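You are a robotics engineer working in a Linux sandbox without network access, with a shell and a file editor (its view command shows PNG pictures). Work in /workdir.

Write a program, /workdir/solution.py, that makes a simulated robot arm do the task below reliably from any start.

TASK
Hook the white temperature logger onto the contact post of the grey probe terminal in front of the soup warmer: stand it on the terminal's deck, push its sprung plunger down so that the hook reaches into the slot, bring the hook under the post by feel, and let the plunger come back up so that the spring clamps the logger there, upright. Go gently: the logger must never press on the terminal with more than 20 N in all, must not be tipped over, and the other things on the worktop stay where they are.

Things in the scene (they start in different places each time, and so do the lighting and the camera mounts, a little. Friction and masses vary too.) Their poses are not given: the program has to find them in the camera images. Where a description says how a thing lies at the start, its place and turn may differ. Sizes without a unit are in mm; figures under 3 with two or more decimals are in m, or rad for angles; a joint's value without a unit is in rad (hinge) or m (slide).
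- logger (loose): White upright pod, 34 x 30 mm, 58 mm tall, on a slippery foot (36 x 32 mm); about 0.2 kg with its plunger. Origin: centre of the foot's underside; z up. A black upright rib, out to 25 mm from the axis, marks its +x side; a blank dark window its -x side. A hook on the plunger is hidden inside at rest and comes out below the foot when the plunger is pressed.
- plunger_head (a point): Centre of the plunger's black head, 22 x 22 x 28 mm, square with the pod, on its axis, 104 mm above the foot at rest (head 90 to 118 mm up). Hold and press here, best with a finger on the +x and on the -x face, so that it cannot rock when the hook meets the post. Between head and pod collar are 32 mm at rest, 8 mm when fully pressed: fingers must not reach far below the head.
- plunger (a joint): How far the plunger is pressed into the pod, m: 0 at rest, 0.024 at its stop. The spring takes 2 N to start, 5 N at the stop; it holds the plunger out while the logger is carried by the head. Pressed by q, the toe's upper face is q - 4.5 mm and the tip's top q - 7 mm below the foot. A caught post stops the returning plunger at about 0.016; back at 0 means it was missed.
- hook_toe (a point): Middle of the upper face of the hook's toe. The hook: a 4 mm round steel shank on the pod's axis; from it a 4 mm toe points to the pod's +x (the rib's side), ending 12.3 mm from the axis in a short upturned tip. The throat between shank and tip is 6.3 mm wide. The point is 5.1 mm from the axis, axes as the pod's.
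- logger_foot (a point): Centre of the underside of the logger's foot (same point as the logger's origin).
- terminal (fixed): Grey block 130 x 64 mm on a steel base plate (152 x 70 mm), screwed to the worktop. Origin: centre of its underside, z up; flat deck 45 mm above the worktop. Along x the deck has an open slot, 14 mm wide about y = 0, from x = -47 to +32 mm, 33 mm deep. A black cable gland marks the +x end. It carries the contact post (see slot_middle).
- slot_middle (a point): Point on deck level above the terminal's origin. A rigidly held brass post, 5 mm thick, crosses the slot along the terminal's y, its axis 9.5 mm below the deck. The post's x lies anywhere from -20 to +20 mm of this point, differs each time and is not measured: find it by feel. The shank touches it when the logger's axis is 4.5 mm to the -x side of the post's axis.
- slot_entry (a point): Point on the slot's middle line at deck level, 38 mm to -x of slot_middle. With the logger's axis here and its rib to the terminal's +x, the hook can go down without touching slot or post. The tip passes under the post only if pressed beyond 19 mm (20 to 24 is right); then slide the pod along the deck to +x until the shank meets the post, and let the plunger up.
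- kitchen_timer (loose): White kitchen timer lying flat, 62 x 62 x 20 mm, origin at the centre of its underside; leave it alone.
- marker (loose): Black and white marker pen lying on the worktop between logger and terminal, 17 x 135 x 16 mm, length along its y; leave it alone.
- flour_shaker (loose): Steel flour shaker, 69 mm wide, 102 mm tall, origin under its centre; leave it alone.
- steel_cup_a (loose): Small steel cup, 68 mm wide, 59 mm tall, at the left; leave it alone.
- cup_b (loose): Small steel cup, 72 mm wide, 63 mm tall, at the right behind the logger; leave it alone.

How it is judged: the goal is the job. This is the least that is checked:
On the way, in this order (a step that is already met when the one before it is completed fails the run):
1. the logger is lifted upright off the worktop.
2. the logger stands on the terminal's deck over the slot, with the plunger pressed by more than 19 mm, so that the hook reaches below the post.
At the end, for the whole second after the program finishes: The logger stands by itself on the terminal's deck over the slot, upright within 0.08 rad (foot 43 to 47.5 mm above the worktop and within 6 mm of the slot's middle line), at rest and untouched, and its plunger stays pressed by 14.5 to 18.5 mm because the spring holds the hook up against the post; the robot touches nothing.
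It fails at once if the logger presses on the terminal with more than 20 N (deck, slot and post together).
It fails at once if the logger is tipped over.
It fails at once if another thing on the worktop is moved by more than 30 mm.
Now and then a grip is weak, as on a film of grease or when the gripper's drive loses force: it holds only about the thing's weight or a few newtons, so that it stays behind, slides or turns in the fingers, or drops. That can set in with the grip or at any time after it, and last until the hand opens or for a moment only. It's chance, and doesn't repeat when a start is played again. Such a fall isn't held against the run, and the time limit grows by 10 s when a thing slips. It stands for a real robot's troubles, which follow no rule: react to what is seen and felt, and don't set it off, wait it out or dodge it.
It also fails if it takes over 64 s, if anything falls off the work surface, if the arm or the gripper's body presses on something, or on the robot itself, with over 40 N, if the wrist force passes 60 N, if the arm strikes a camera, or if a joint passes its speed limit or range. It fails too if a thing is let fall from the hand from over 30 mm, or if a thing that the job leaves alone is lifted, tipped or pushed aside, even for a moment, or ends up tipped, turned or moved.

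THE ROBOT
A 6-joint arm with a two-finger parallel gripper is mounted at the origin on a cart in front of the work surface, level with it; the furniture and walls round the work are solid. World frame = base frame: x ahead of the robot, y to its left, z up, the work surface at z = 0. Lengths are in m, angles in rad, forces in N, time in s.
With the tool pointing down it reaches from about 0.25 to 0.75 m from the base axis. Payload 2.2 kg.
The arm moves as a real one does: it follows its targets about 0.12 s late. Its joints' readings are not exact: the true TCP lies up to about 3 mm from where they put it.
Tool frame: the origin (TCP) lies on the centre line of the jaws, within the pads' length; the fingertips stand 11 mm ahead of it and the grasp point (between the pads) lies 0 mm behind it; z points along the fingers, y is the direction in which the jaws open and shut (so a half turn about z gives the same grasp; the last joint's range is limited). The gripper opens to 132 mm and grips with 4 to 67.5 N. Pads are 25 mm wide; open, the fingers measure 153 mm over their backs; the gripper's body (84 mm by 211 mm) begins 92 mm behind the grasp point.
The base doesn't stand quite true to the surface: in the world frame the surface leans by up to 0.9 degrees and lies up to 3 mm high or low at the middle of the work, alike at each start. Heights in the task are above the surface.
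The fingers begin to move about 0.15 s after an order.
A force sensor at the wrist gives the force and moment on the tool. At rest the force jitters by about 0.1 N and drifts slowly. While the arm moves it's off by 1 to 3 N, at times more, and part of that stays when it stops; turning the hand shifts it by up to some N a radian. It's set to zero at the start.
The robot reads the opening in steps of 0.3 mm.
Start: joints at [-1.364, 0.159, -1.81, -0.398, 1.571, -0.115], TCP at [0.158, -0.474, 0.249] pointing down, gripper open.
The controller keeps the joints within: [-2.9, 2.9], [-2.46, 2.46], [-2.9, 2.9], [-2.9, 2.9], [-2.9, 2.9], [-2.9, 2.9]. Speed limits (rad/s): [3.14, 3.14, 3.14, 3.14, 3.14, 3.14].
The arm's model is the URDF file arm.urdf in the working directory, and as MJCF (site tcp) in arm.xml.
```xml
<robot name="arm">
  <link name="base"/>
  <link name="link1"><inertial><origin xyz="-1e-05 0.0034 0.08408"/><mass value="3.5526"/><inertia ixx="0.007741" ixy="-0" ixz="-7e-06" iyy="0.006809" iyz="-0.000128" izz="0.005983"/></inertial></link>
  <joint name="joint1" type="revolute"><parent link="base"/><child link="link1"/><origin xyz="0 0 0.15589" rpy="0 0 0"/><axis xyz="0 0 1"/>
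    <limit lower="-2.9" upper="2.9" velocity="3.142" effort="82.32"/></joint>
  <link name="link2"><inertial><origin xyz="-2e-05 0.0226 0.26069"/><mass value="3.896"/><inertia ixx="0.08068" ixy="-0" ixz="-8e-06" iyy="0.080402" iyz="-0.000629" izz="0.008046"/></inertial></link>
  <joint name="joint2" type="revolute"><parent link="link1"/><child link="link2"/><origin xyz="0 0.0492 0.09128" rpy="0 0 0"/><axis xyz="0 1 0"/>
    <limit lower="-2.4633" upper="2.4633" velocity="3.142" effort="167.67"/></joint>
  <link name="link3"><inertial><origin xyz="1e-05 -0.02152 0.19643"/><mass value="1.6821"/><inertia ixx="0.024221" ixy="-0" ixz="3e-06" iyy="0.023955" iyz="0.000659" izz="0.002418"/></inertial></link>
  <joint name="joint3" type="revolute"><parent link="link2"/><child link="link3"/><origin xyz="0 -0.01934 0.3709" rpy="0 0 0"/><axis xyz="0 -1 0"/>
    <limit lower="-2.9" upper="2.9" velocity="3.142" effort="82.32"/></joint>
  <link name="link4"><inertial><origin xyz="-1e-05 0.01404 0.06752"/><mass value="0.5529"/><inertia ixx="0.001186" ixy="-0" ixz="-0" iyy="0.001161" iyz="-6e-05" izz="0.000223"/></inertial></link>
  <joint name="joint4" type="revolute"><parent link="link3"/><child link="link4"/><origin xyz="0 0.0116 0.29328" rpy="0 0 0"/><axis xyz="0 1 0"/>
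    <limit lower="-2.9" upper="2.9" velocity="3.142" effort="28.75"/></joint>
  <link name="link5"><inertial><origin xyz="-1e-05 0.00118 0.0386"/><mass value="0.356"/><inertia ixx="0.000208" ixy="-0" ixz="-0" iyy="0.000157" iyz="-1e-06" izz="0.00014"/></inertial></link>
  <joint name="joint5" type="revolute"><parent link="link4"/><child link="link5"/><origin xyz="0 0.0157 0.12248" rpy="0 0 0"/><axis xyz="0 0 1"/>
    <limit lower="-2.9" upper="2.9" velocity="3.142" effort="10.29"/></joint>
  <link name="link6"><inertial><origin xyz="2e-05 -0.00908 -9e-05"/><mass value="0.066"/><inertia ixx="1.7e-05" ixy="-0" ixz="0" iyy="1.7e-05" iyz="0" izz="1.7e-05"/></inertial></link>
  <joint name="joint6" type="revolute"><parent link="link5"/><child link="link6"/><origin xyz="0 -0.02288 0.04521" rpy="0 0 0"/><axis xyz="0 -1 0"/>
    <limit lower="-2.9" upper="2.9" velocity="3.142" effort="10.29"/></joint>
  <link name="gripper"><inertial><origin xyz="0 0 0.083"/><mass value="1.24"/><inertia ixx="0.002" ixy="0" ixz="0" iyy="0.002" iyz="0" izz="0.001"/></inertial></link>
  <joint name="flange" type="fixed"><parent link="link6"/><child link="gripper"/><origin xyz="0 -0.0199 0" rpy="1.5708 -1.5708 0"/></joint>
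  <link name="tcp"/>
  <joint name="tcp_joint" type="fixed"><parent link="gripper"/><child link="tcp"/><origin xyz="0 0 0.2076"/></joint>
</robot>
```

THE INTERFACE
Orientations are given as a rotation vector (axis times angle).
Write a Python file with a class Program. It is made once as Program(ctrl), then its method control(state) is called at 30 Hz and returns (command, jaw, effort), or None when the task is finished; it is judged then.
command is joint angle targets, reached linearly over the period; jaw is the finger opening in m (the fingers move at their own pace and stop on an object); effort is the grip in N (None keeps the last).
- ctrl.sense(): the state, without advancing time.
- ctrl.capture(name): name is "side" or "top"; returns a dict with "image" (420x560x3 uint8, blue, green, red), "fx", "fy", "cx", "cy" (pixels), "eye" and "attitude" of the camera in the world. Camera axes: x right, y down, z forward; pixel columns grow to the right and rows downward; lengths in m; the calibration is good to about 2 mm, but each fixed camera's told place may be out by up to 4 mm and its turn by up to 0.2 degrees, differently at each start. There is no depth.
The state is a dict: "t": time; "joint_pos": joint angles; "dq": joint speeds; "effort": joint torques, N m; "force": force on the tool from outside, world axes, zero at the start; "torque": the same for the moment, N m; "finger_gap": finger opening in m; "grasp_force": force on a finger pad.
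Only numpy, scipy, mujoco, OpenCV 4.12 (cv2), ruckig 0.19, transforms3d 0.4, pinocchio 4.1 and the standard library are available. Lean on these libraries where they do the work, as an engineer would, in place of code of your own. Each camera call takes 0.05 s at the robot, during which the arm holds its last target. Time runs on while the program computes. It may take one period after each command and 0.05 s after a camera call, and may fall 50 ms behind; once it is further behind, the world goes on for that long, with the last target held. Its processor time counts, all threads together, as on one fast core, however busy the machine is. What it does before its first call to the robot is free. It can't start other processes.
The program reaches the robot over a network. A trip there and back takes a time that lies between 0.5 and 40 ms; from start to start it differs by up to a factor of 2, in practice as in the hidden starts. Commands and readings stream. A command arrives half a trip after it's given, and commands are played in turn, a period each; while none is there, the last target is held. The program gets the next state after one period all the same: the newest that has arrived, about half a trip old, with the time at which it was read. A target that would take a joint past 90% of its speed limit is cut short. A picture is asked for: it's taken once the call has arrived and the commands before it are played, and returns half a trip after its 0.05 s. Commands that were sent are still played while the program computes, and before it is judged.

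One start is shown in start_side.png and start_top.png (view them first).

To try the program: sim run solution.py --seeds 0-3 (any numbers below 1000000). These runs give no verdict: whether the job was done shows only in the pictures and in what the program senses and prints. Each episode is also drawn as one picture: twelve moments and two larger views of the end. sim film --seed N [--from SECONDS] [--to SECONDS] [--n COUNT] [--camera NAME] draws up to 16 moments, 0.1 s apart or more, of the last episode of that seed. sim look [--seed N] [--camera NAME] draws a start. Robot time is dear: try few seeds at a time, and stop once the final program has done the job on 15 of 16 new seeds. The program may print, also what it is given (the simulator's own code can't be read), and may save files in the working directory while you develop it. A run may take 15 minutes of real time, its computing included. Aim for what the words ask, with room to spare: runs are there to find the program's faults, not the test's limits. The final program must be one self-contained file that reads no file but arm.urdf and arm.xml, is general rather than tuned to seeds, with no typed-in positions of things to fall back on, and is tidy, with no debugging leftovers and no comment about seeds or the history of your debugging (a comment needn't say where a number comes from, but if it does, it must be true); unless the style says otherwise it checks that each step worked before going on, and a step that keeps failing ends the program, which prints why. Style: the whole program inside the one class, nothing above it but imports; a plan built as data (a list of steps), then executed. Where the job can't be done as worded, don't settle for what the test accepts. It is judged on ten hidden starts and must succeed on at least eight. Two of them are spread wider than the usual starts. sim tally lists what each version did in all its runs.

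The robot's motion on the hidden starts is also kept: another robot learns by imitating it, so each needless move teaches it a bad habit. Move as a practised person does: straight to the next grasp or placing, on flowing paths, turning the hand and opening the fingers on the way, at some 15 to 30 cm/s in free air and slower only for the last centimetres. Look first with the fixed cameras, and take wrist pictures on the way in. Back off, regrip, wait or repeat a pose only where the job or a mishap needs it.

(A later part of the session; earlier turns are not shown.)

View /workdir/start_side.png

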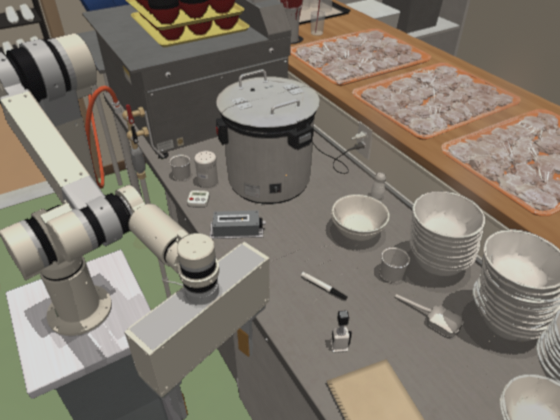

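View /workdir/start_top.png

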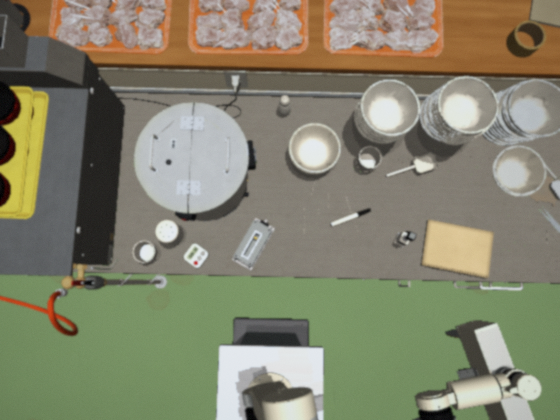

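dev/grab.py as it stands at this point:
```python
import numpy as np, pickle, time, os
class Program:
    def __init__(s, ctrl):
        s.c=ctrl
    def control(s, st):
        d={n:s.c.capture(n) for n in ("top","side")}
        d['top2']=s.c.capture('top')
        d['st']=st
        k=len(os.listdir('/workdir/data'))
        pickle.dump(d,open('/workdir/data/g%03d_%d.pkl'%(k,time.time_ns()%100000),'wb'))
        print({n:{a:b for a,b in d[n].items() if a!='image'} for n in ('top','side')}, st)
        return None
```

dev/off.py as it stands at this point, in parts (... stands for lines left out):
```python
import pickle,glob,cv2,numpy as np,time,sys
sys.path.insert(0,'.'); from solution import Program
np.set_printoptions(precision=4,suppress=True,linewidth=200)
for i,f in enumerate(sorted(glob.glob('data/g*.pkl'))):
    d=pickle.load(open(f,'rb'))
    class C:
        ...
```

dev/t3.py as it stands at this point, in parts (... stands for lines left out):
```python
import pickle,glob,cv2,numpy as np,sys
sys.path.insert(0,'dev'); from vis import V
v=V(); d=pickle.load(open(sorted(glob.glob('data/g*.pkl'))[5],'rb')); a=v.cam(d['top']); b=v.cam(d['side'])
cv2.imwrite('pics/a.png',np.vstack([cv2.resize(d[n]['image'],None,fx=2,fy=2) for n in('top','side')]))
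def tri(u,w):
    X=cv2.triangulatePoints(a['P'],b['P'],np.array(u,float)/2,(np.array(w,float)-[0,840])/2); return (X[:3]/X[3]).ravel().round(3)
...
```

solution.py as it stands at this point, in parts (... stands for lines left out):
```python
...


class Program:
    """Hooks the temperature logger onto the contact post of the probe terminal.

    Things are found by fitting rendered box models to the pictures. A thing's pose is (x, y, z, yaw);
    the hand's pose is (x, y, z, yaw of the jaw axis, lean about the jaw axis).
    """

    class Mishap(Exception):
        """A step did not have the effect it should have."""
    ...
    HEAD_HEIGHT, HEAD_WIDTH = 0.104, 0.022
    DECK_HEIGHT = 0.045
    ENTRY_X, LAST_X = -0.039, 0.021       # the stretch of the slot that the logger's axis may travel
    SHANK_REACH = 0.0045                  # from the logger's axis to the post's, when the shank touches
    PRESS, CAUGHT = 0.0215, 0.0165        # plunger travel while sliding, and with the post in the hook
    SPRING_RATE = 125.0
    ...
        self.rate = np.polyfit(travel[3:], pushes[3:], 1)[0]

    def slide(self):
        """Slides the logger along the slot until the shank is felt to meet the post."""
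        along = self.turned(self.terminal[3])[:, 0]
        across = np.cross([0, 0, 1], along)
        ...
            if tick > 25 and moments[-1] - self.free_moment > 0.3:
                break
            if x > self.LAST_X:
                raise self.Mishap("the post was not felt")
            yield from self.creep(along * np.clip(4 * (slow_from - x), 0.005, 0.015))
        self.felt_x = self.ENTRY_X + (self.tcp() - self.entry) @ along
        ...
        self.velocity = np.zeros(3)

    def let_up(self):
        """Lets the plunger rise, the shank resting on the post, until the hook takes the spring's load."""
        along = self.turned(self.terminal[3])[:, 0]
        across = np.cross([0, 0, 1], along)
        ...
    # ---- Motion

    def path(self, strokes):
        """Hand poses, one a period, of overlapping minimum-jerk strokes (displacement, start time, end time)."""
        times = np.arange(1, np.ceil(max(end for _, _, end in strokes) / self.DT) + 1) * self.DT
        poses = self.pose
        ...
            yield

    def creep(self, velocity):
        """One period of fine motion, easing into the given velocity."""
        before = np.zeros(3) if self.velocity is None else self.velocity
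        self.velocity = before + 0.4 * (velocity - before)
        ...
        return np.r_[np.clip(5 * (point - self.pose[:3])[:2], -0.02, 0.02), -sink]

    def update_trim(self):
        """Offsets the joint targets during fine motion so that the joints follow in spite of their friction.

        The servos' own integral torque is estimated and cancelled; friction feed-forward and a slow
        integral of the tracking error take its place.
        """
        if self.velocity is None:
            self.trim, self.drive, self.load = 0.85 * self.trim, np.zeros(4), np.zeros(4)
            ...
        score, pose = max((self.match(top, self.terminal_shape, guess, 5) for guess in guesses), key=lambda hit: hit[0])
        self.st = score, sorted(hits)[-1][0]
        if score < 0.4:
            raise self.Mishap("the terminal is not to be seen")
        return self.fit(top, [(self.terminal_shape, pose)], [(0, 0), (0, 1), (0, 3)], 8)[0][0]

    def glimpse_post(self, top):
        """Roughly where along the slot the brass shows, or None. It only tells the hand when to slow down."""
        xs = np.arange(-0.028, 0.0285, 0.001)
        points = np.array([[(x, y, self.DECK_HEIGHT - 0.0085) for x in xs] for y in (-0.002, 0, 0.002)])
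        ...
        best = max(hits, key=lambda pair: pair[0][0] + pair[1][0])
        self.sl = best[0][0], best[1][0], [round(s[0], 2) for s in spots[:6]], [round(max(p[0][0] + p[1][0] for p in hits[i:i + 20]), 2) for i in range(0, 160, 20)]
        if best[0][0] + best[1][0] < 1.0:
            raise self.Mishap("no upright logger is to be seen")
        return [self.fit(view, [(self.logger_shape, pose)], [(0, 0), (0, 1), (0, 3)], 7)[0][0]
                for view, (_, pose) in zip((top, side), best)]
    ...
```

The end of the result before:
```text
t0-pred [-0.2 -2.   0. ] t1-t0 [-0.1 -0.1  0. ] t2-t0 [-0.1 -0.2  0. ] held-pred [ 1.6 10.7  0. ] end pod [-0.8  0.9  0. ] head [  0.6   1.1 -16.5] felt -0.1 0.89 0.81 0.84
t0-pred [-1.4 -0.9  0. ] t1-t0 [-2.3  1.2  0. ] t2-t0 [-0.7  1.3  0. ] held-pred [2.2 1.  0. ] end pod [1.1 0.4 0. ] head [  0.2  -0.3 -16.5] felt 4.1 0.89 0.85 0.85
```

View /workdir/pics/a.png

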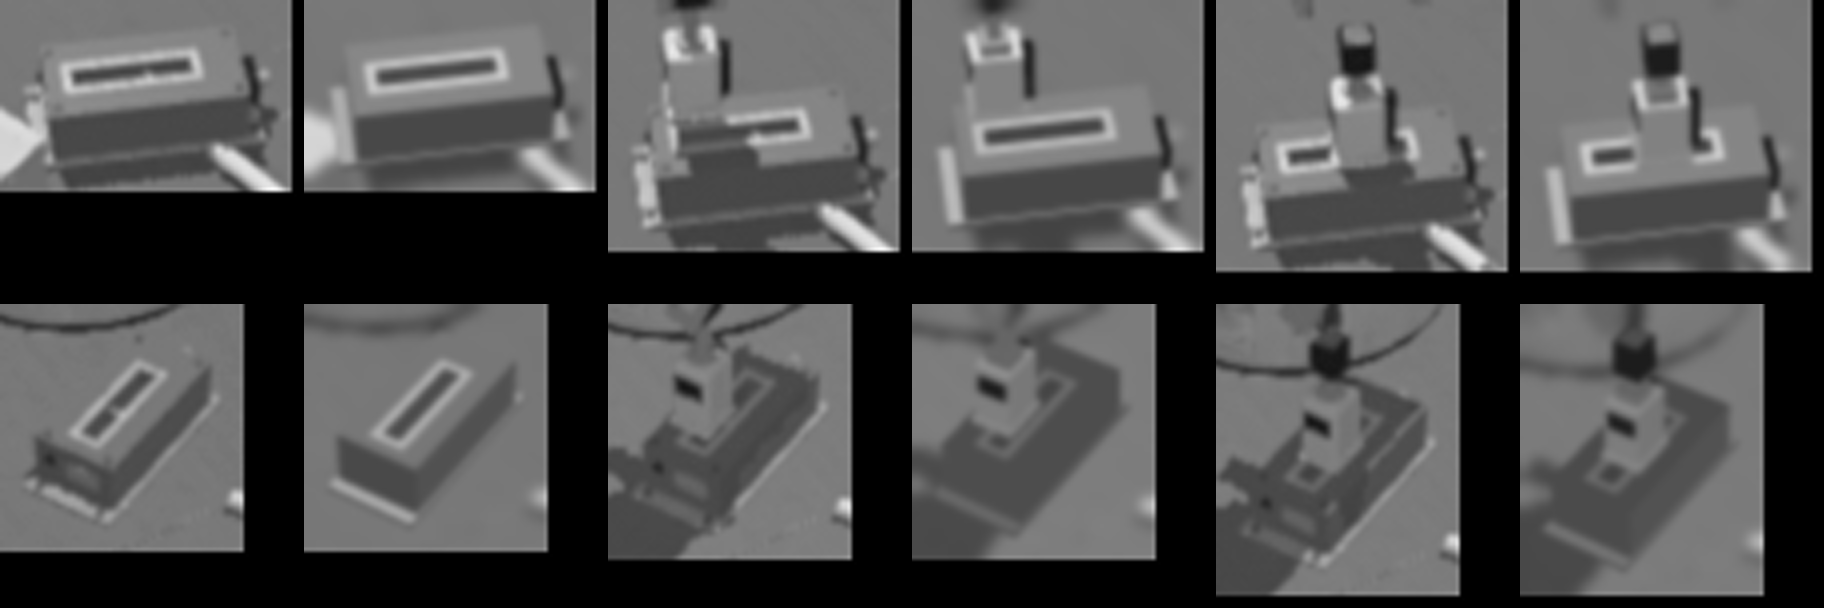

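```bash
cd /workdir; cp solution.py dev/v2.py; cat > solution.py <<'E'
import collections
import itertools

import cv2
import mujoco
import numpy as np
from scipy.spatial.transform import Rotation


class Program:
    """Hooks the temperature logger onto the contact post of the probe terminal.

    Things are found by fitting rendered box models to the pictures. A thing's pose is (x, y, z, yaw);
    the hand's pose is (x, y, z, yaw of the jaw axis, lean about the jaw axis). Steps that take time are
    generators, which yield once per control period.
    """

    class Mishap(Exception):
        """A step did not have the effect it should have; the job can be taken up again."""

    class Impasse(Exception):
        """The job cannot go on."""

    DT = 1 / 30
    ATTEMPTS = 4

    # The job (m, N).
    HEAD_HEIGHT, HEAD_WIDTH = 0.104, 0.022
    DECK_HEIGHT, DECK_HALF = 0.045, (0.065, 0.032)
    ENTRY_X, LAST_X = -0.039, 0.021       # the stretch of the slot that the logger's axis may travel
    SHANK_REACH = 0.0045                  # from the logger's axis to the post's, when the shank touches
    PRESS, CAUGHT = 0.0215, 0.0165        # plunger travel while sliding, and with the post in the hook
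    SPRING_RATE = 125.0
    WARMER_HEIGHT, WARMER_LID, WARMER_HANDLES = 0.29, 0.145, 0.175   # its height and two radii

    # The motion (m, rad, s, N); SPEED and TURN_RATE are means over a stroke.
    GRIP, OPENING = 40.0, 0.06
    HOVER, CARRY = 0.02, 0.035            # heights of the foot over the deck
    SPEED, TURN_RATE = 0.17, 1.15
    WRIST_RANGE = 2.55
    ROOM = 0.012                          # to be left between the gripper's body and the warmer

    # The servos of joints 1 to 4, which stick for some millimetres whenever they reverse.
    STIFFNESS = np.array([1130.0, 2400.0, 1134.0, 386.0])
    DAMPING = np.array([83.0, 145.0, 55.0, 10.0])
    FRICTION = np.array([5.3, 9.5, 4.8, 1.6])
    LAG = 0.168

    # Box models in mm: (drawing layer, x0, x1, y0, y1, z0, z1, tone of the top, tone of the sides).
    POD = [(0, -18.5, 18.5, -15.5, 15.5, 0, 4.5, "foot", "wall"),
           (1, -16.5, 16.5, -13.5, 13.5, 4.5, 51, "roof", "wall"),
           (1, 16.5, 24, -3.5, 3.5, 4.5, 49, "black", "black"),
           (1, -17, -16.5, -10.5, 10.5, 30, 43.5, "black", "black"),
           (2, -9.5, 9.5, -9.5, 9.5, 51, 60, "collar", "stem"),
           (3, -4, 4, -4, 4, 60, 74, "stem", "stem")]
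    HEAD = [(4, -10, 10, -10, 10, 91, 117.5, "black", "black"),
            (5, -8.5, 8.5, -8.5, 8.5, 118, 118, "cap", "cap")]
    TERMINAL = [(0, -76, 76, -34.5, 34.5, 0, 3, "plate", "case"),
                (1, -65, 65, -32, 32, 3, 45, "deck", "case"),
                (1, 65, 73.5, -15, 15, 11, 31, "black", "black"),
                (2, -53, 38, -13.5, 13.5, 45, 45, "rim", "rim"),
                (3, -46.5, 31.5, -6.5, 6.5, 45, 45, "slot", "slot")]
    # Usual brightness relative to the worktop.
    TONES = {"foot": 1.6, "roof": 1.7, "wall": 1.0, "black": 0.22, "collar": 1.0, "stem": 1.0, "cap": 1.1,
             "plate": 1.4, "deck": 1.1, "case": 0.62, "rim": 1.7, "slot": 0.7}
    FINE, BLUR = 4, 0.85                  # supersampling, and the cameras' blur in pixels
    YAWS = np.arange(20) * np.pi / 10
    SEARCH = (0.34, 0.78, -0.56, 0.30)    # x and y limits of the worktop within reach

    def __init__(self, ctrl):
        cv2.setNumThreads(1)
        self.ctrl = ctrl
        self.arm = mujoco.MjModel.from_xml_path("arm.xml")
        self.arm_data = mujoco.MjData(self.arm)
        self.pod_shape = self.shape(self.POD)
        self.head_shape = self.shape(self.HEAD)
        self.logger_shape = self.shape(self.POD + self.HEAD)
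        self.hooked_shape = self.shape(self.POD + [(*box[:5], *np.subtract(box[5:7], 1000 * self.CAUGHT), *box[7:])
                                                   for box in self.HEAD])
        self.terminal_shape = self.shape(self.TERMINAL)

        self.sent = collections.deque(maxlen=15)    # recent (time, planned joints, commanded joints)
        self.velocity = None                        # the hand's velocity while it works by feel
        self.trim, self.drive, self.load = np.zeros((3, 4))
        self.bearing = False                        # the held logger stands on something
        self.felt_catch = self.hooked = False

        self.plan = [("survey", self.survey),
                     ("reach", self.reach),
                     ("grip", self.grip),
                     ("carry", self.carry),
                     ("align", self.align),
                     ("stand", self.stand),
                     ("press", self.press),
                     ("slide", self.slide),
                     ("let up", self.let_up),
                     ("release", self.release),
                     ("inspect", self.inspect)]
        self.recovery = [("put down", self.put_down),
                         ("release", self.release),
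                         ("find again", self.find_again)] + self.plan[1:]
        self.runner = self.execute()

    def control(self, state):
        self.state = state
        if next(self.runner, "done") == "done":
            return None
        self.joints = self.solve_joints(self.pose, self.joints)
        self.update_trim()
        command = self.joints + np.r_[self.trim, 0, 0]
        self.sent.append((self.state["t"], self.joints, command))
        return command, self.jaw, self.GRIP

    def execute(self):
        """Runs the plan, and after a mishap the recovery plan, until the logger is hooked or cannot be."""
        self.joints = np.array(self.state["joint_pos"])
        self.home, turn = self.forward(self.joints)
        self.pose = np.r_[self.home, np.arctan2(turn[1, 1], turn[0, 1]), 0.0]
        self.jaw = self.state["finger_gap"]
        for steps in [self.plan] + [self.recovery] * (self.ATTEMPTS - 1):
            try:
                for name, step in steps:
                    yield from step() or ()
                    if self.hooked:
                        print("The logger is hooked onto the post.")
                        return
            except self.Mishap as mishap:
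                print(f"Step '{name}' failed: {mishap}.")
            except self.Impasse as impasse:
                print(f"Giving up at step '{name}': {impasse}.")
                return
        print(f"Giving up: {self.ATTEMPTS} attempts have failed.")
        yield from self.put_down()
        yield from self.release()

    # ---- The steps of the plan

    def survey(self):
        """Finds terminal, warmer and logger. If the hand hides one from the side camera, it turns edge-on."""
        self.top, self.side = self.look("top"), self.look("side")
        self.terminal_top = self.find_terminal()
        self.post_x = self.glimpse_post()
        self.warmer = self.find_warmer()
        slot = self.within(self.terminal_top, [(x, 0, self.DECK_HEIGHT) for x in np.linspace(-0.05, 0.04, 10)])
        sighting = self.find_logger(self.top, self.side, self.worktop_spots(), 0.57)
        if sighting is None or self.share_seen(self.side, slot) < 0.35:
            yield from self.clear_view()
            self.side = self.look("side")
            sighting = self.find_logger(self.top, self.side, self.worktop_spots(), 0.5)
        if sighting is None:
            raise self.Impasse("the logger is not to be seen")
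        logger_top, self.logger_side = sighting
        shift = np.r_[(self.logger_side - logger_top)[:3], 0]
        (self.terminal_side,) = self.fit(self.side, [(self.terminal_shape, self.terminal_top + shift)], 0, (0, 1))[0]

        # Poses named *_side are as the side camera sees them, with the worktop at z = 0. Between things
        # in its view its own error cancels; both cameras together give the better place for the arm.
        self.side_error = np.r_[self.logger_side[:3] - self.triangulate(logger_top, self.logger_side, 1), 0]
        self.terminal = self.terminal_side - self.side_error
        self.deck_rise = self.DECK_HEIGHT + (self.triangulate(self.terminal_top, self.terminal_side, 0)
                                             - self.triangulate(logger_top, self.logger_side, 0))[2]

    def reach(self):
        """Goes to the plunger's head, with the jaws across the logger's x faces."""
        grasp, self.hover = self.choose_grasp(self.logger_side - self.side_error)
        self.jaw = self.OPENING
        yield from self.glide(self.route(grasp, self.pose[2], 1.3, 0.5))

    def grip(self):
        self.jaw = 0.0
        for _ in range(round(1.0 / self.DT)):
            yield
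            if self.state["grasp_force"] > 0.7 * self.GRIP:
                break
        self.grasp_place = self.tcp()
        self.bearing, self.hanging = True, np.inf
        self.check_grip(firm=True)

    def carry(self):
        """Lifts the logger and brings it over the slot's entry, its rib towards the post."""
        self.bearing = False
        for _ in self.glide(self.route(self.hover, self.hover[2] + self.CARRY - self.HOVER, 0.6, 0)):
            self.check_grip(firm=np.linalg.norm((self.pose[:3] - self.grasp_place)[:2]) < 0.003)
            yield
        yield from self.wait(0.1)

    def align(self):
        """Sees the held logger against the terminal, which tells where the hand must go to stand it at the entry."""
        side = self.look("side")
        hand = self.tcp()
        deck = self.grasp_place[2] + (0 if self.logger_side[2] > 0 else self.deck_rise)
        expected = np.r_[(self.logger_side[:3] + hand - self.grasp_place)[:2], self.DECK_HEIGHT + hand[2] - deck,
                         self.terminal[3]]
        fits = [self.fit(side, [(self.terminal_shape, self.terminal_side), (self.pod_shape, guess)], 1, (0, 1, 3))
                for guess in (expected, self.match(side, self.pod_shape, expected, 6)[1])]
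        held = max(fits, key=lambda fit: fit[1])[0][1]
        sight = held[:3] + [0, 0, 0.03] - side["eye"]
        self.slant = sight / sight[2]
        shift = (self.within(self.terminal_side, (self.ENTRY_X, 0, 0)) - held[:3])[:2]
        self.entry = np.r_[hand[:2] + np.clip(shift, -0.015, 0.015), deck]
        # A logger that has slid down in the fingers looks just like one held nearer to the camera.
        self.sag = max((held - expected)[:2] @ self.slant[:2] / (self.slant[:2] @ self.slant[:2]), 0)
        self.hanging_moment = self.pitch_moment()

    def stand(self):
        """Lowers the logger onto the deck; the height at which it is felt settles what the picture left open."""
        yield from self.touch_down(self.entry, self.sag + 0.003)
        self.entry += (self.tcp()[2] - self.entry[2]) * self.slant

    def press(self):
        """Pushes the plunger down, slowly until the hook is in the slot, and checks that the spring was felt."""
        travels, pushes = [], []
        while self.travel() < self.PRESS - 0.001:
            self.check_grip(firm=True)
            travels.append(self.travel())
            pushes.append(self.state["force"][2] - self.hanging)
            if pushes[-1] > 6.5 + self.SPRING_RATE * travels[-1] or len(travels) > 4 / self.DT:
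                raise self.Mishap(f"the hook is blocked {1000 * travels[-1]:.1f} mm down")
            left = self.pose[2] - (self.entry[2] - self.PRESS)
            yield from self.sink(self.entry, np.clip(7 * left, 0, 0.008 if travels[-1] < 0.0015 else 0.022))
        if np.polyfit(travels[3:], pushes[3:], 1)[0] < 0.3 * self.SPRING_RATE:
            raise self.Mishap("the fingers slid down the head")

    def slide(self):
        """Slides the logger along the slot until the shank is felt to meet the post."""
        along = self.turned(self.terminal[3])[:, 0]
        slow_from = self.ENTRY_X if self.post_x is None else self.post_x - self.SHANK_REACH - 0.002
        moments, pushes = [], []
        while True:
            self.check_grip(firm=True)
            moments.append(self.pitch_moment())
            pushes.append(self.state["force"][2])
            self.sliding_moment = np.median(moments[-20:]) if len(moments) > 25 else self.hanging_moment + 0.8
            if moments[-1] > self.sliding_moment + 0.3:
                break
            if np.median(pushes[-5:]) < np.median(pushes[-30:]) - 1.5:
                raise self.Mishap("the fingers slid down the head")
            x = self.ENTRY_X + (self.pose[:3] - self.entry) @ along
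            if x > self.LAST_X:
                raise self.Mishap("the post was not felt")
            yield from self.creep(along * np.clip(4 * (slow_from - x), 0.005, 0.015))
        self.pose[:3] += along * ((self.tcp() - self.pose[:3]) @ along + 0.0003)
        self.velocity = np.zeros(3)

    def let_up(self):
        """Lets the plunger rise, the shank resting on the post, until the hook takes the spring's load."""
        along = self.turned(self.terminal[3])[:, 0]
        for _ in self.unload():
            nudge = 0.004 * (self.sliding_moment + 0.45 - self.pitch_moment())
            self.pose[:3] += along * np.clip(nudge, -0.001, 0.001) * self.DT
            yield
        self.felt_catch = abs(self.travel() - self.CAUGHT) < 0.002
        if not self.felt_catch:
            raise self.Mishap(f"the spring's load went at {1000 * self.travel():.1f} mm of travel")

    def release(self):
        """Opens the hand and takes it straight up, clear of the head."""
        if self.jaw > 0:
            return
        self.jaw, self.bearing = self.OPENING, False
        for _ in range(round(1.0 / self.DT)):
            yield
            if self.state["finger_gap"] > self.OPENING - 0.02:
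                break
        self.velocity = None
        clear = max(self.terminal[2] + self.DECK_HEIGHT * self.over_deck(self.pose) + 0.17 - self.pose[2], 0)
        yield from self.glide([(np.r_[0, 0, clear, 0, 0], 0, 0.8)])
        yield from self.wait(0.1)

    def inspect(self):
        """The catch was felt; the side camera must not show the plunger back up."""
        if self.spot_logger() and not self.hooked:
            raise self.Mishap("the plunger has come back up")
        self.hooked = True

    # ---- The steps of the recovery

    def put_down(self):
        """Brings a logger that is still in the hand to rest, with no load on the plunger."""
        self.felt_catch = False
        if self.jaw > 0 or not self.holding():
            return
        if not self.bearing:
            yield from self.wait(0.3)
            level = self.terminal[2] + self.DECK_HEIGHT * self.over_deck(self.pose) + self.HEAD_HEIGHT
            self.entry = np.r_[self.pose[:2], level]
            try:
                yield from self.touch_down(self.entry, 0.01)
            except self.Mishap as mishap:
                print(f"While putting the logger down: {mishap}.")
        elif np.isfinite(self.hanging):
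            yield from self.unload()

    def find_again(self):
        """Looks for the logger below the hand and, failing that, everywhere with the hand out of the way."""
        if self.spot_logger():
            return
        yield from self.clear_view()
        deck = [self.within(self.terminal_side, (x, 0, self.DECK_HEIGHT)) for x in (-0.04, 0.04)]
        sighting = self.find_logger(self.look("top"), self.look("side"), self.worktop_spots() + deck, 0.53)
        if sighting is None:
            raise self.Impasse("no upright logger is to be seen")
        self.logger_side = sighting[1]

    # ---- Working by feel

    def holding(self):
        return abs(self.state["finger_gap"] - self.HEAD_WIDTH) < 0.003

    def check_grip(self, firm):
        if not self.holding():
            raise self.Mishap(f"the fingers are {1000 * self.state['finger_gap']:.1f} mm apart, not on the head")
        if firm and self.state["grasp_force"] < 0.4 * self.GRIP:
            raise self.Mishap("the grip is weak")

    def travel(self):
        """How far the hand has pressed the plunger."""
        return self.entry[2] - self.tcp()[2]

    def pitch_moment(self):
        """The wrist moment about the terminal's y axis: a far quieter sign of a push along the slot than the force."""
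        return self.state["torque"] @ self.turned(self.terminal[3])[:, 1]

    def touch_down(self, point, doubt):
        """Sinks until the foot is felt to land, slowly from `doubt` above the point where it should."""
        forces = [self.state["force"][2]]
        while self.state["force"][2] < np.median(forces[-10:]) + 2.2:
            self.check_grip(firm=False)
            forces.append(self.state["force"][2])
            height = self.pose[2] - point[2]
            if height < -0.01:
                raise self.Mishap("the foot was not felt to land")
            yield from self.sink(point, np.clip(6 * (height - doubt), 0.008, 0.04))
        self.bearing, self.hanging = True, np.median(forces[-10:])

    def unload(self):
        """Raises the hand until the spring no longer pushes on it."""
        relaxed = self.state["force"][2] - self.SPRING_RATE * self.travel()
        while self.travel() > -0.002 and self.state["force"][2] > min(
                relaxed + self.SPRING_RATE * self.travel() - 2.5, self.hanging + 3.7):
            yield from self.creep(np.array([0, 0, 0.004 if self.travel() > self.CAUGHT - 0.003 else 0.012]))
        self.pose[2] = self.tcp()[2]
        self.velocity = np.zeros(3)

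    def sink(self, point, speed):
        """One period of going down while centring over a point."""
        yield from self.creep(np.r_[np.clip(5 * (point - self.pose[:3])[:2], -0.025, 0.025), -speed])

    def creep(self, velocity):
        """One period of fine motion, easing into the given velocity."""
        before = np.zeros(3) if self.velocity is None else self.velocity
        self.velocity = before + 0.4 * (velocity - before)
        self.pose[:3] += self.velocity * self.DT
        yield

    def update_trim(self):
        """Offsets the joint targets during fine motion so that the joints follow in spite of their friction.

        The servos' own integral torque is estimated and cancelled; friction feed-forward and a slow
        integral of the tracking error take its place.
        """
        if self.velocity is None:
            self.trim, self.drive, self.load = 0.85 * self.trim, np.zeros(4), np.zeros(4)
            return
        times, planned, commanded = map(np.array, zip(*self.sent))
        then = self.state["t"] - self.LAG
        angles, speeds = self.state["joint_pos"][:4], self.state["dq"][:4]
        due = [np.interp(then, times, planned[:, j]) for j in range(4)]
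        target = [np.interp(then + self.DAMPING[j] / self.STIFFNESS[j], times, commanded[:, j]) for j in range(4)]
        rates = np.linalg.solve(self.jacobian(self.state["joint_pos"]), np.r_[self.velocity, 0, 0, 0])[:4]
        mujoco.mj_forward(self.arm, self.arm_data)
        torque = self.state["effort"][:4] - self.arm_data.qfrc_bias[:4]
        integral = torque - self.STIFFNESS * (target - angles) + self.DAMPING * speeds
        self.drive += 0.2 * (self.FRICTION * np.tanh(rates / 0.002) - self.drive)
        self.load += 2.0 * self.STIFFNESS * (due - angles) * self.DT
        wanted = (self.drive + self.load - integral) / self.STIFFNESS
        self.trim = np.clip(0.2 * self.trim + 0.8 * wanted, -0.02, 0.02)

    # ---- Free motion

    def choose_grasp(self, logger):
        """The hand's poses at the head and over the entry: least turning, and only the lean the warmer calls for."""
        head = logger[:3] + [0, 0, self.HEAD_HEIGHT]
        entry = self.within(self.terminal, (self.ENTRY_X, 0, self.DECK_HEIGHT + self.HOVER + self.HEAD_HEIGHT))
        options = []
        for halves, wholes in itertools.product(range(-4, 5), (-1, 0, 1)):
            yaw = logger[3] + halves * np.pi
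            end_yaw = yaw + (self.terminal[3] - logger[3]) % (2 * np.pi) + wholes * 2 * np.pi
            if max(abs(self.wrist_angle(head, yaw)), abs(self.wrist_angle(entry, end_yaw))) < self.WRIST_RANGE:
                options.append((0.5 * abs(yaw - self.pose[3]) + abs(end_yaw - yaw), yaw, end_yaw))
        _, yaw, end_yaw = min(options)
        run = self.within(self.terminal, [(x, 0, self.DECK_HEIGHT + self.HEAD_HEIGHT) for x in (self.ENTRY_X, self.LAST_X)])
        room = {lean: min(self.ROOM, *(self.clearance(np.r_[place, end_yaw, lean]) for place in run))
                for lean in np.arange(-8, 9) * 0.05}
        for lean in sorted(room, key=lambda lean: (-room[lean], abs(lean))):
            if self.reachable(np.r_[head[:2], entry[2], yaw, lean]):
                return np.r_[head, yaw, lean], np.r_[entry, end_yaw, lean]
        raise self.Impasse("the logger is out of reach")

    def route(self, goal, height, descent_before, descent_after):
        """Strokes to the goal by way of the given height, the turn ending early if the warmer is near.

        The descent begins and ends the given times before and after the level motion ends.
        """
        way, rise = goal - self.pose, max(height - self.pose[2], 0)
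        start = 0.35 if rise > 0 else 0
        across = max(np.hypot(*way[:2]) / self.SPEED, 1.0 if rise > 0 else 0.6)
        turning = max(abs(way[3]), abs(self.wrist_angle(goal, goal[3]) - self.joints[5]), 0.6) / self.TURN_RATE
        routes = []
        for lead in np.arange(0, 1.6, 0.3):
            end = start + max(across, turning + lead)
            strokes = [(np.r_[0, 0, rise, 0, 0], 0, 0.9),
                       (way * [1, 1, 0, 0, 0], start, end),
                       (way * [0, 0, 0, 1, 1], start, end - lead),
                       (np.r_[0, 0, way[2] - rise, 0, 0], max(end - descent_before, 0), end + descent_after)]
            room = min(self.clearance(pose) for pose in self.path(strokes)[::4])
            if room > min(self.ROOM, self.clearance(goal), self.clearance(self.pose)) - 0.003:
                return strokes
            routes.append((room, -lead, strokes))
        return max(routes)[2]

    def clear_view(self):
        """Takes the hand to where it started, edge-on to the side camera."""
        sight = np.arctan2(*(self.home - self.side["eye"])[1::-1])
        yaws = [yaw for yaw in sight + np.pi * np.arange(-3, 4) if abs(self.wrist_angle(self.home, yaw)) < self.WRIST_RANGE]
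        way = np.r_[self.home, min(yaws, key=lambda yaw: abs(yaw - self.pose[3])), 0] - self.pose
        start = np.hypot(*way[:2]) / self.SPEED / 3
        end = max(3 * start, start + max(abs(way[3]) / self.TURN_RATE, 0.5))
        yield from self.glide([(way * [1, 1, 1, 0, 0], 0, end), (way * [0, 0, 0, 1, 1], start, end)])
        yield from self.wait(0.15)

    def path(self, strokes):
        """Hand poses, one a period, of overlapping minimum-jerk strokes (displacement, start time, end time)."""
        times = np.arange(1, np.ceil(max(end for _, _, end in strokes) / self.DT) + 1) * self.DT
        poses = self.pose
        for way, start, end in strokes:
            s = np.clip((times - start) / (end - start), 0, 1)
            poses = poses + np.outer(s ** 3 * (10 - 15 * s + 6 * s * s), way)
        return poses

    def glide(self, strokes):
        """Follows the strokes, but stops at the hand's own place if it runs into something."""
        force = self.state["force"].copy()
        for self.pose in self.path(strokes):
            if np.linalg.norm(self.state["force"] - force) > 18:
                self.pose[:3] = self.tcp()
                raise self.Mishap("the hand ran into something")
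            yield

    def wait(self, seconds):
        for _ in range(round(seconds / self.DT)):
            yield

    # ---- Geometry

    def forward(self, joints):
        self.arm_data.qpos[:] = joints
        mujoco.mj_kinematics(self.arm, self.arm_data)
        return self.arm_data.site_xpos[0].copy(), self.arm_data.site_xmat[0].reshape(3, 3).copy()

    def jacobian(self, joints):
        self.forward(joints)
        mujoco.mj_comPos(self.arm, self.arm_data)
        jacobian = np.zeros((6, 6))
        mujoco.mj_jacSite(self.arm, self.arm_data, jacobian[:3], jacobian[3:], 0)
        return jacobian

    def tcp(self):
        return self.forward(self.state["joint_pos"])[0]

    @staticmethod
    def attitude(pose):
        return Rotation.from_euler("ZX", pose[3:]).as_matrix() @ [[0, 1, 0], [1, 0, 0], [0, 0, -1]]

    def solve_joints(self, pose, joints):
        goal = self.attitude(pose)
        for _ in range(3):
            place, turn = self.forward(joints)
            error = np.r_[pose[:3] - place, Rotation.from_matrix(goal @ turn.T).as_rotvec()]
            jacobian = self.jacobian(joints)
            joints = joints + np.linalg.solve(jacobian.T @ jacobian + 1e-5 * np.eye(6), jacobian.T @ error)
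        return joints

    def reachable(self, pose):
        """Whether the arm gets there with its elbow still bent."""
        joints = self.joints
        for between in np.linspace(self.pose, pose, 8):
            joints = self.solve_joints(between, joints)
        return np.linalg.norm(self.forward(joints)[0] - pose[:3]) < 0.001 and -2.8 < joints[2] < -0.4

    def wrist_angle(self, place, yaw):
        """Roughly the last joint's angle with the hand at that place and yaw."""
        swing = np.arctan2(place[1], place[0]) - np.arctan2(self.pose[1], self.pose[0])
        return self.joints[5] + swing - (yaw - self.pose[3])

    def gripper_body(self, pose, top):
        """Points along the long edges of the gripper's body, up to `top` behind the grasp point."""
        edges = list(itertools.product((-0.042, 0.042), np.linspace(-0.106, 0.106, 9), (-0.092, -top)))
        return edges @ self.attitude(pose).T + pose[:3]

    def clearance(self, pose):
        """The room between the gripper's body and the circle round the warmer's handles."""
        return np.linalg.norm(self.gripper_body(pose, 0.15)[:, :2] - self.warmer, axis=1).min() - self.WARMER_HANDLES

    def over_deck(self, place):
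        local = (place[:3] - self.terminal[:3]) @ self.turned(self.terminal[3])
        return bool((abs(local[:2]) < self.DECK_HALF).all())

    def within(self, pose, points):
        """Points given in a thing's frame, in the world."""
        return np.asarray(points) @ self.turned(pose[3]).T + pose[:3]

    @staticmethod
    def turned(yaw):
        cos, sin = np.cos(yaw), np.sin(yaw)
        return np.array([[cos, -sin, 0], [sin, cos, 0], [0, 0, 1]])

    # ---- Finding things

    def find_warmer(self):
        """The centre of the warmer's lid, the one large bright disc."""
        cell = 0.005
        flat, corner = self.rectify(self.top, (0.3, 0.95, -0.6, 0.6), self.WARMER_HEIGHT, cell)
        half = round(self.WARMER_LID / cell) + 4
        disc = cv2.circle(np.zeros((2 * half + 1,) * 2, np.float32), (half, half), half - 4, 1, -1)
        at = cv2.minMaxLoc(cv2.matchTemplate(flat, disc, cv2.TM_CCOEFF_NORMED))[3]
        return corner + (np.array(at) + half) * cell

    def find_terminal(self):
        """The terminal's pose in the top picture: the slot's white rim suggests places, the whole model decides."""
        cell, half = 0.003, 19
        flat, corner = self.rectify(self.top, self.SEARCH, self.DECK_HEIGHT, cell)
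        flat = cv2.GaussianBlur(flat, (0, 0), 0.7) - cv2.GaussianBlur(flat, (0, 0), 3)
        rim = np.zeros((2 * half + 1,) * 2, np.float32)
        cv2.rectangle(rim, (half - 15, half - 4), (half + 15, half + 4), 1, -1)
        cv2.rectangle(rim, (half - 13, half - 2), (half + 13, half + 2), -0.5, -1)
        rim = cv2.GaussianBlur(rim, (0, 0), 1) - cv2.GaussianBlur(rim, (0, 0), 3)
        hits = []
        for yaw in np.arange(24) * np.pi / 24:
            pattern = cv2.warpAffine(rim, cv2.getRotationMatrix2D((half, half), -np.degrees(yaw), 1), rim.shape)
            at = cv2.minMaxLoc(cv2.matchTemplate(flat, pattern, cv2.TM_CCOEFF_NORMED))[3]
            place = corner + (np.array(at) + half) * cell
            hits += [self.match(self.top, self.terminal_shape, np.r_[place, 0, yaw + flip], 5) for flip in (0, np.pi)]
        score, pose = max(hits, key=lambda hit: hit[0])
        if score < 0.4:
            raise self.Impasse("the terminal is not to be seen")
        return self.fit(self.top, [(self.terminal_shape, pose)], 0, (0, 1, 3))[0][0]

    def glimpse_post(self):
        """Roughly where along the slot the brass shows, or None. It only tells the hand when to slow down."""
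        xs = np.arange(-0.028, 0.0285, 0.001)
        points = [[(x, y, self.DECK_HEIGHT - 0.0085) for x in xs] for y in (-0.002, 0, 0.002)]
        pixels = self.project(self.top, self.within(self.terminal_top, points)).astype(np.float32)
        yellow = cv2.remap(self.top["colour"], pixels, None, cv2.INTER_LINEAR).mean(0) @ [-1, 0.5, 0.5]
        yellow -= np.median(yellow)
        return np.average(xs, weights=np.maximum(yellow - yellow.max() / 2, 0)) if yellow.max() > 15 else None

    def worktop_spots(self):
        x0, x1, y0, y1 = self.SEARCH
        return [np.r_[x, y, 0] for x in np.arange(x0 + 0.04, x1, 0.08) for y in np.arange(y0 + 0.04, y1, 0.08)]

    def find_logger(self, top, side, spots, least_score):
        """The logger's pose as each camera has it, near one of the spots; None unless both see it well."""
        leads = []
        for spot in spots:
            score, pose = max((self.match(side, self.logger_shape, np.r_[spot, yaw], 22) for yaw in self.YAWS[::3]),
                              key=lambda hit: hit[0])
            leads.append((score + self.match(top, self.logger_shape, pose, 4)[0], pose[:3]))
        places = [place for _, place in sorted(leads, key=lambda lead: -lead[0])]
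        places = [place for i, place in enumerate(places) if all(np.linalg.norm(place - p) > 0.006 for p in places[:i])]
        pairs = [[self.match(view, self.logger_shape, np.r_[place, yaw], 4) for view in (top, side)]
                 for place in places[:8] for yaw in self.YAWS]
        scores, poses = zip(*max(pairs, key=lambda pair: pair[0][0] + pair[1][0]))
        axis = self.within(poses[1], [(0, 0, z) for z in np.linspace(0, 0.12, 7)])
        if np.mean(scores) < least_score or self.share_seen(side, axis) < 0.7:
            return None
        return [self.fit(view, [(self.logger_shape, pose)], 0, (0, 1, 3))[0][0] for view, pose in zip((top, side), poses)]

    def spot_logger(self):
        """Looks from the side for the logger below the hand, and notes its pose and whether it is hooked."""
        side = self.look("side")
        on_deck = self.over_deck(self.pose)
        below = np.r_[(self.pose[:3] + self.side_error[:3])[:2], self.DECK_HEIGHT * on_deck]
        shapes = [self.logger_shape, self.hooked_shape] if on_deck else [self.logger_shape]
        score, pose, shape = max(((*self.match(side, shape, np.r_[below, yaw], 7), shape)
                                  for shape in shapes for yaw in self.YAWS), key=lambda hit: hit[0])
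        if score < 0.5:
            return False
        scene = [(self.terminal_shape, self.terminal_side)] if on_deck else []
        self.logger_side = pose = self.fit(side, scene + [(shape, pose)], len(scene), (0, 1, 3))[0][-1]
        if shape is self.hooked_shape:
            scene += [(self.pod_shape, pose), (self.head_shape, pose - [0, 0, self.CAUGHT, 0])]
            travel = pose[2] - self.fit(side, scene, 2, (2,))[0][2][2]
            if not self.felt_catch and abs(travel - self.CAUGHT) > 0.002:
                raise self.Impasse(f"the hook holds, but with the plunger {1000 * travel:.0f} mm down it may not be seated")
            self.hooked = True
        return True

    def triangulate(self, from_top, from_side, trust_level):
        """The place nearest to both cameras' lines of sight and, by the given weight, to the worktop's level."""
        middle = np.array([0, 0, 0.05])
        normal = np.diag([0.0, 0.0, trust_level])
        right = normal @ middle
        for view, pose in ((self.top, from_top), (self.side, from_side)):
            ray = pose[:3] + middle - view["eye"]
            across = np.eye(3) - np.outer(ray, ray) / (ray @ ray)
            normal, right = normal + across, right + across @ view["eye"]
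        return np.linalg.solve(normal, right) - middle

    # ---- Pictures and models

    def look(self, name):
        """A picture with its projection, and a mask of the pixels that the gripper's body leaves in view."""
        shot = self.ctrl.capture(name)
        self.state = self.ctrl.sense()
        turn = Rotation.from_rotvec(shot["attitude"]).as_matrix()
        lens = np.array([[shot["fx"], 0, shot["cx"]], [0, shot["fy"], shot["cy"]], [0, 0, 1]])
        eye, colour = np.array(shot["eye"]), shot["image"].astype(np.float32)
        view = {"matrix": lens @ np.c_[turn.T, -turn.T @ eye], "eye": eye, "colour": colour,
                "grey": cv2.cvtColor(colour, cv2.COLOR_BGR2GRAY)}
        outline = cv2.convexHull(self.project(view, self.gripper_body(self.pose, 0.19)).round().astype(np.int32))
        view["open"] = cv2.erode(cv2.fillConvexPoly(np.ones_like(view["grey"]), outline, 0), np.ones((5, 5)))
        return view

    @staticmethod
    def project(view, points):
        pixels = points @ view["matrix"][:, :3].T + view["matrix"][:, 3]
        return pixels[..., :2] / pixels[..., 2:]

    def share_seen(self, view, points):
        pixels = self.project(view, points[None]).astype(np.float32)
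        return cv2.remap(view["open"], pixels, None, cv2.INTER_NEAREST).mean()

    @staticmethod
    def rectify(view, area, height, cell):
        """The picture as a map of a level plane (columns along x, rows along y), and the map's corner."""
        x0, x1, y0, y1 = area
        warp = view["matrix"] @ [[cell, 0, x0], [0, cell, y0], [0, 0, height], [0, 0, 1]]
        size = round((x1 - x0) / cell), round((y1 - y0) / cell)
        flat = cv2.warpPerspective(view["grey"], warp, size, flags=cv2.INTER_LINEAR | cv2.WARP_INVERSE_MAP,
                                   borderMode=cv2.BORDER_REPLICATE)
        return flat, np.array([x0, y0])

    def shape(self, boxes):
        """The faces of a box model. Faces of one shade share a brightness; each large wall has its own."""
        faces, shades = [], []
        for layer, x0, x1, y0, y1, z0, z1, top, side in boxes:
            ring = [(x0, y0), (x1, y0), (x1, y1), (x0, y1)]
            sides = [([(*p, z1) for p in ring], (0, 0, 1), (top, 0))]
            if z1 > z0:
                sides += [([(*a, z0), (*b, z0), (*b, z1), (*a, z1)], (b[1] - a[1], a[0] - b[0], 0),
                           (side, i if side in ("wall", "case") else 0))
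                          for i, (a, b) in enumerate(zip(ring, ring[1:] + ring[:1]))]
            for corners, normal, shade in sides:
                if shade not in shades:
                    shades.append(shade)
                faces.append((np.array(corners) / 1000, normal, layer, (x0 + x1, y0 + y1, 0), shades.index(shade)))
        shape = dict(zip(("corners", "normal", "layer", "middle", "shade"), map(np.array, zip(*faces))))
        shape["tones"] = np.array([self.TONES[name] for name, _ in shades])
        return shape

    def frame(self, view, things, margin):
        """Corner and size of the window round the things, which are (shape, pose) pairs."""
        pixels = np.vstack([self.project(view, self.within(pose, shape["corners"].reshape(-1, 3))) for shape, pose in things])
        low = np.floor(pixels.min(0)).astype(int) - margin
        return low, np.ceil(pixels.max(0)).astype(int) + margin + 1 - low

    @staticmethod
    def cut(picture, low, size):
        return cv2.getRectSubPix(picture, tuple(size.tolist()), tuple(low + (size - 1) / 2))

    def draw(self, view, things, low, size):
        """A supersampled window that holds the number of the shade seen at each place, 0 for the background."""
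        labels, first = np.zeros(size[::-1] * self.FINE, np.uint8), 1
        for shape, pose in things:
            eye = (view["eye"] - pose[:3]) @ self.turned(pose[3])
            pixels = (self.project(view, self.within(pose, shape["corners"])) - low + 0.5) * self.FINE - 0.5
            pixels = np.round(pixels * 16).astype(np.int32)
            facing = ((eye - shape["corners"][:, 0]) * shape["normal"]).sum(1) > 0
            for face in np.lexsort((shape["middle"] @ eye, shape["layer"])):
                if facing[face]:
                    cv2.fillConvexPoly(labels, pixels[face], int(first + shape["shade"][face]), shift=4)
            first += len(shape["tones"])
        return labels

    def develop(self, labels, tones):
        """What the camera would make of a drawing with these tones."""
        fine = np.asarray(tones, np.float32)[labels]
        coarse = cv2.resize(fine, None, fx=1 / self.FINE, fy=1 / self.FINE, interpolation=cv2.INTER_AREA)
        return cv2.GaussianBlur(coarse, (0, 0), self.BLUR)

    def match(self, view, shape, pose, reach):
        """The best correlation of the model within `reach` pixels of the pose, and the pose moved there."""
        low, size = self.frame(view, [(shape, pose)], 2)
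        pattern = self.develop(self.draw(view, [(shape, pose)], low, size), np.r_[1, shape["tones"]])
        scores = cv2.matchTemplate(self.cut(view["grey"], low - reach, size + 2 * reach), pattern, cv2.TM_CCOEFF_NORMED)
        score, at = cv2.minMaxLoc(scores)[1::2]
        middle = pose[:3] + [0, 0, 0.05]
        ray = np.linalg.solve(view["matrix"][:, :3], np.r_[self.project(view, middle) + at - reach, 1])
        return score, np.r_[(view["eye"] + ray * (middle - view["eye"])[2] / ray[2])[:2], pose[2:]]

    def fit(self, view, things, moving, axes):
        """Refines some axes of one thing's pose by robust Gauss-Newton steps; gives all poses and the fit's quality.

        The faces' tones are fitted along with it, and the background is filled in from round the outline.
        """
        things = [(shape, pose.copy()) for shape, pose in things]
        pose = things[moving][1]
        low, size = self.frame(view, things[moving:moving + 1], 6)
        seen, in_view = self.cut(view["grey"], low, size), self.cut(view["open"], low, size).ravel()
        seen /= np.median(seen)
        usual = np.concatenate([shape["tones"] for shape, _ in things])
        count, weight = len(usual) + 1, in_view
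        rows, columns = np.indices(size[::-1] * self.FINE) // self.FINE
        bins = (rows * size[0] + columns) * count
        nudges = np.diag([0.001, 0.001, 0.001, 0.05])[list(axes)]
        for _ in range(8):
            shares = np.bincount((bins + self.draw(view, things, low, size)).ravel(), minlength=seen.size * count)
            shares = cv2.GaussianBlur(shares.reshape(*seen.shape, count).astype(np.float32) / self.FINE ** 2, (0, 0), self.BLUR)
            outside = (shares[..., 0] > 0.97).astype(np.float32)
            behind = (cv2.GaussianBlur(seen * outside, (0, 0), 1.5) + 1e-3) / (cv2.GaussianBlur(outside, (0, 0), 1.5) + 1e-3)
            cover, own = shares[..., 1:].reshape(seen.size, -1), (seen - shares[..., 0] * behind).ravel()
            weighted = cover.T * weight
            tones = np.linalg.solve(weighted @ cover + 0.5 * np.eye(count - 1), weighted @ own + 0.5 * usual)
            misfit = own - cover @ tones
            weight = in_view / (1 + (misfit / 0.15) ** 2)
            pictures = []
            for nudge in (*nudges, *-nudges):
                labels = self.draw(view, [(s, p + nudge if p is pose else p) for s, p in things], low, size)
                pictures.append((self.develop(labels, np.r_[0, tones]) + self.develop(labels, np.eye(count)[0]) * behind).ravel())
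            slopes = np.subtract(pictures[:len(axes)], pictures[len(axes):]) / 2
            steps = np.linalg.solve((slopes * weight) @ slopes.T + 1e-3 * np.eye(len(axes)), (slopes * weight) @ misfit)
            pose += np.clip(1.4 * steps, -3, 3) @ nudges
        return [pose for _, pose in things], weight[outside.ravel() == 0].mean()
E
sed -i "s/^        print({n.*//" dev/grab.py; sim run dev/grab.py --seeds 16-55 | grep -c ran
cat > dev/off.py <<'E'
import pickle,glob,cv2,numpy as np,time,sys
sys.path.insert(0,'.'); from solution import Program
np.set_printoptions(precision=3,suppress=True,linewidth=200); ims=[]
for i,f in enumerate(sorted(glob.glob('data/g*.pkl'))):
    d=pickle.load(open(f,'rb'))
    class C:
        def capture(s,n): return d[n]
        def sense(s): return d['st']
    p=Program(C()); t=time.process_time(); p.control(d['st']); t=time.process_time()-t
    if not hasattr(p,'hover'): print(i,'SECOND LOOK',p.terminal_top); cv2.imwrite('pics/fail%d.png'%i,np.hstack([d['top']['image'],(d['side']['image']*(.6+.4*p.side['open'][...,None])).astype(np.uint8)])); continue
    L=p.logger_side; sc=np.array([[p.match(v,p.logger_shape,L+[0,0,0,k*np.pi/2],4)[0] for v in(p.top,p.side)] for k in range(4)])
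    ts=[p.match(p.top,p.terminal_shape,p.terminal_top+[0,0,0,a],6)[0] for a in(0,np.pi)]
    slot = p.within(p.terminal_top, [(x, 0, .045) for x in np.linspace(-0.05, 0.04, 10)])
    g,h=p.choose_grasp(L-p.side_error); p.pose=g.copy(); st=p.route(h,h[2]+.015,.6,0)
    print(i,'%.2f'%t,L,p.terminal,'sc',sc[0],'margin %.2f side %.2f'%(sc[0].sum()-sc[1:].sum(1).max(),sc[0,1]-sc[1:,1].max()),np.round(ts,2),'seen %.1f'%p.share_seen(p.side,slot),'rise %.1f'%(p.deck_rise*1e3),'post',p.post_x and round(p.post_x*1e3),p.warmer,'lean %.2f'%h[4],'lead %.1f T %.1f room %.0f'%(st[1][2]-st[2][2],st[1][2],1e3*min(p.clearance(x) for x in p.path(st))))
    u=p.project(p.side,L[:3]+[0,0,.06]); im=cv2.resize(cv2.getRectSubPix(d['side']['image'],(40,56),tuple(u)),None,fx=4,fy=4,interpolation=cv2.INTER_CUBIC)
    a=((p.project(p.side,p.within(L,[(0,0,0),(.025,0,0),(.025,0,.05)]))-u+[20,28])*4).astype(np.int32); cv2.polylines(im,[a],False,(0,0,255)); ims.append(im)
ims+=[ims[0]*0]*(-len(ims)%12); cv2.imwrite('pics/a.png',np.vstack([np.hstack(ims[i:i+12]) for i in range(0,len(ims),12)]))
E
OMP_NUM_THREADS=1 python dev/off.py
```

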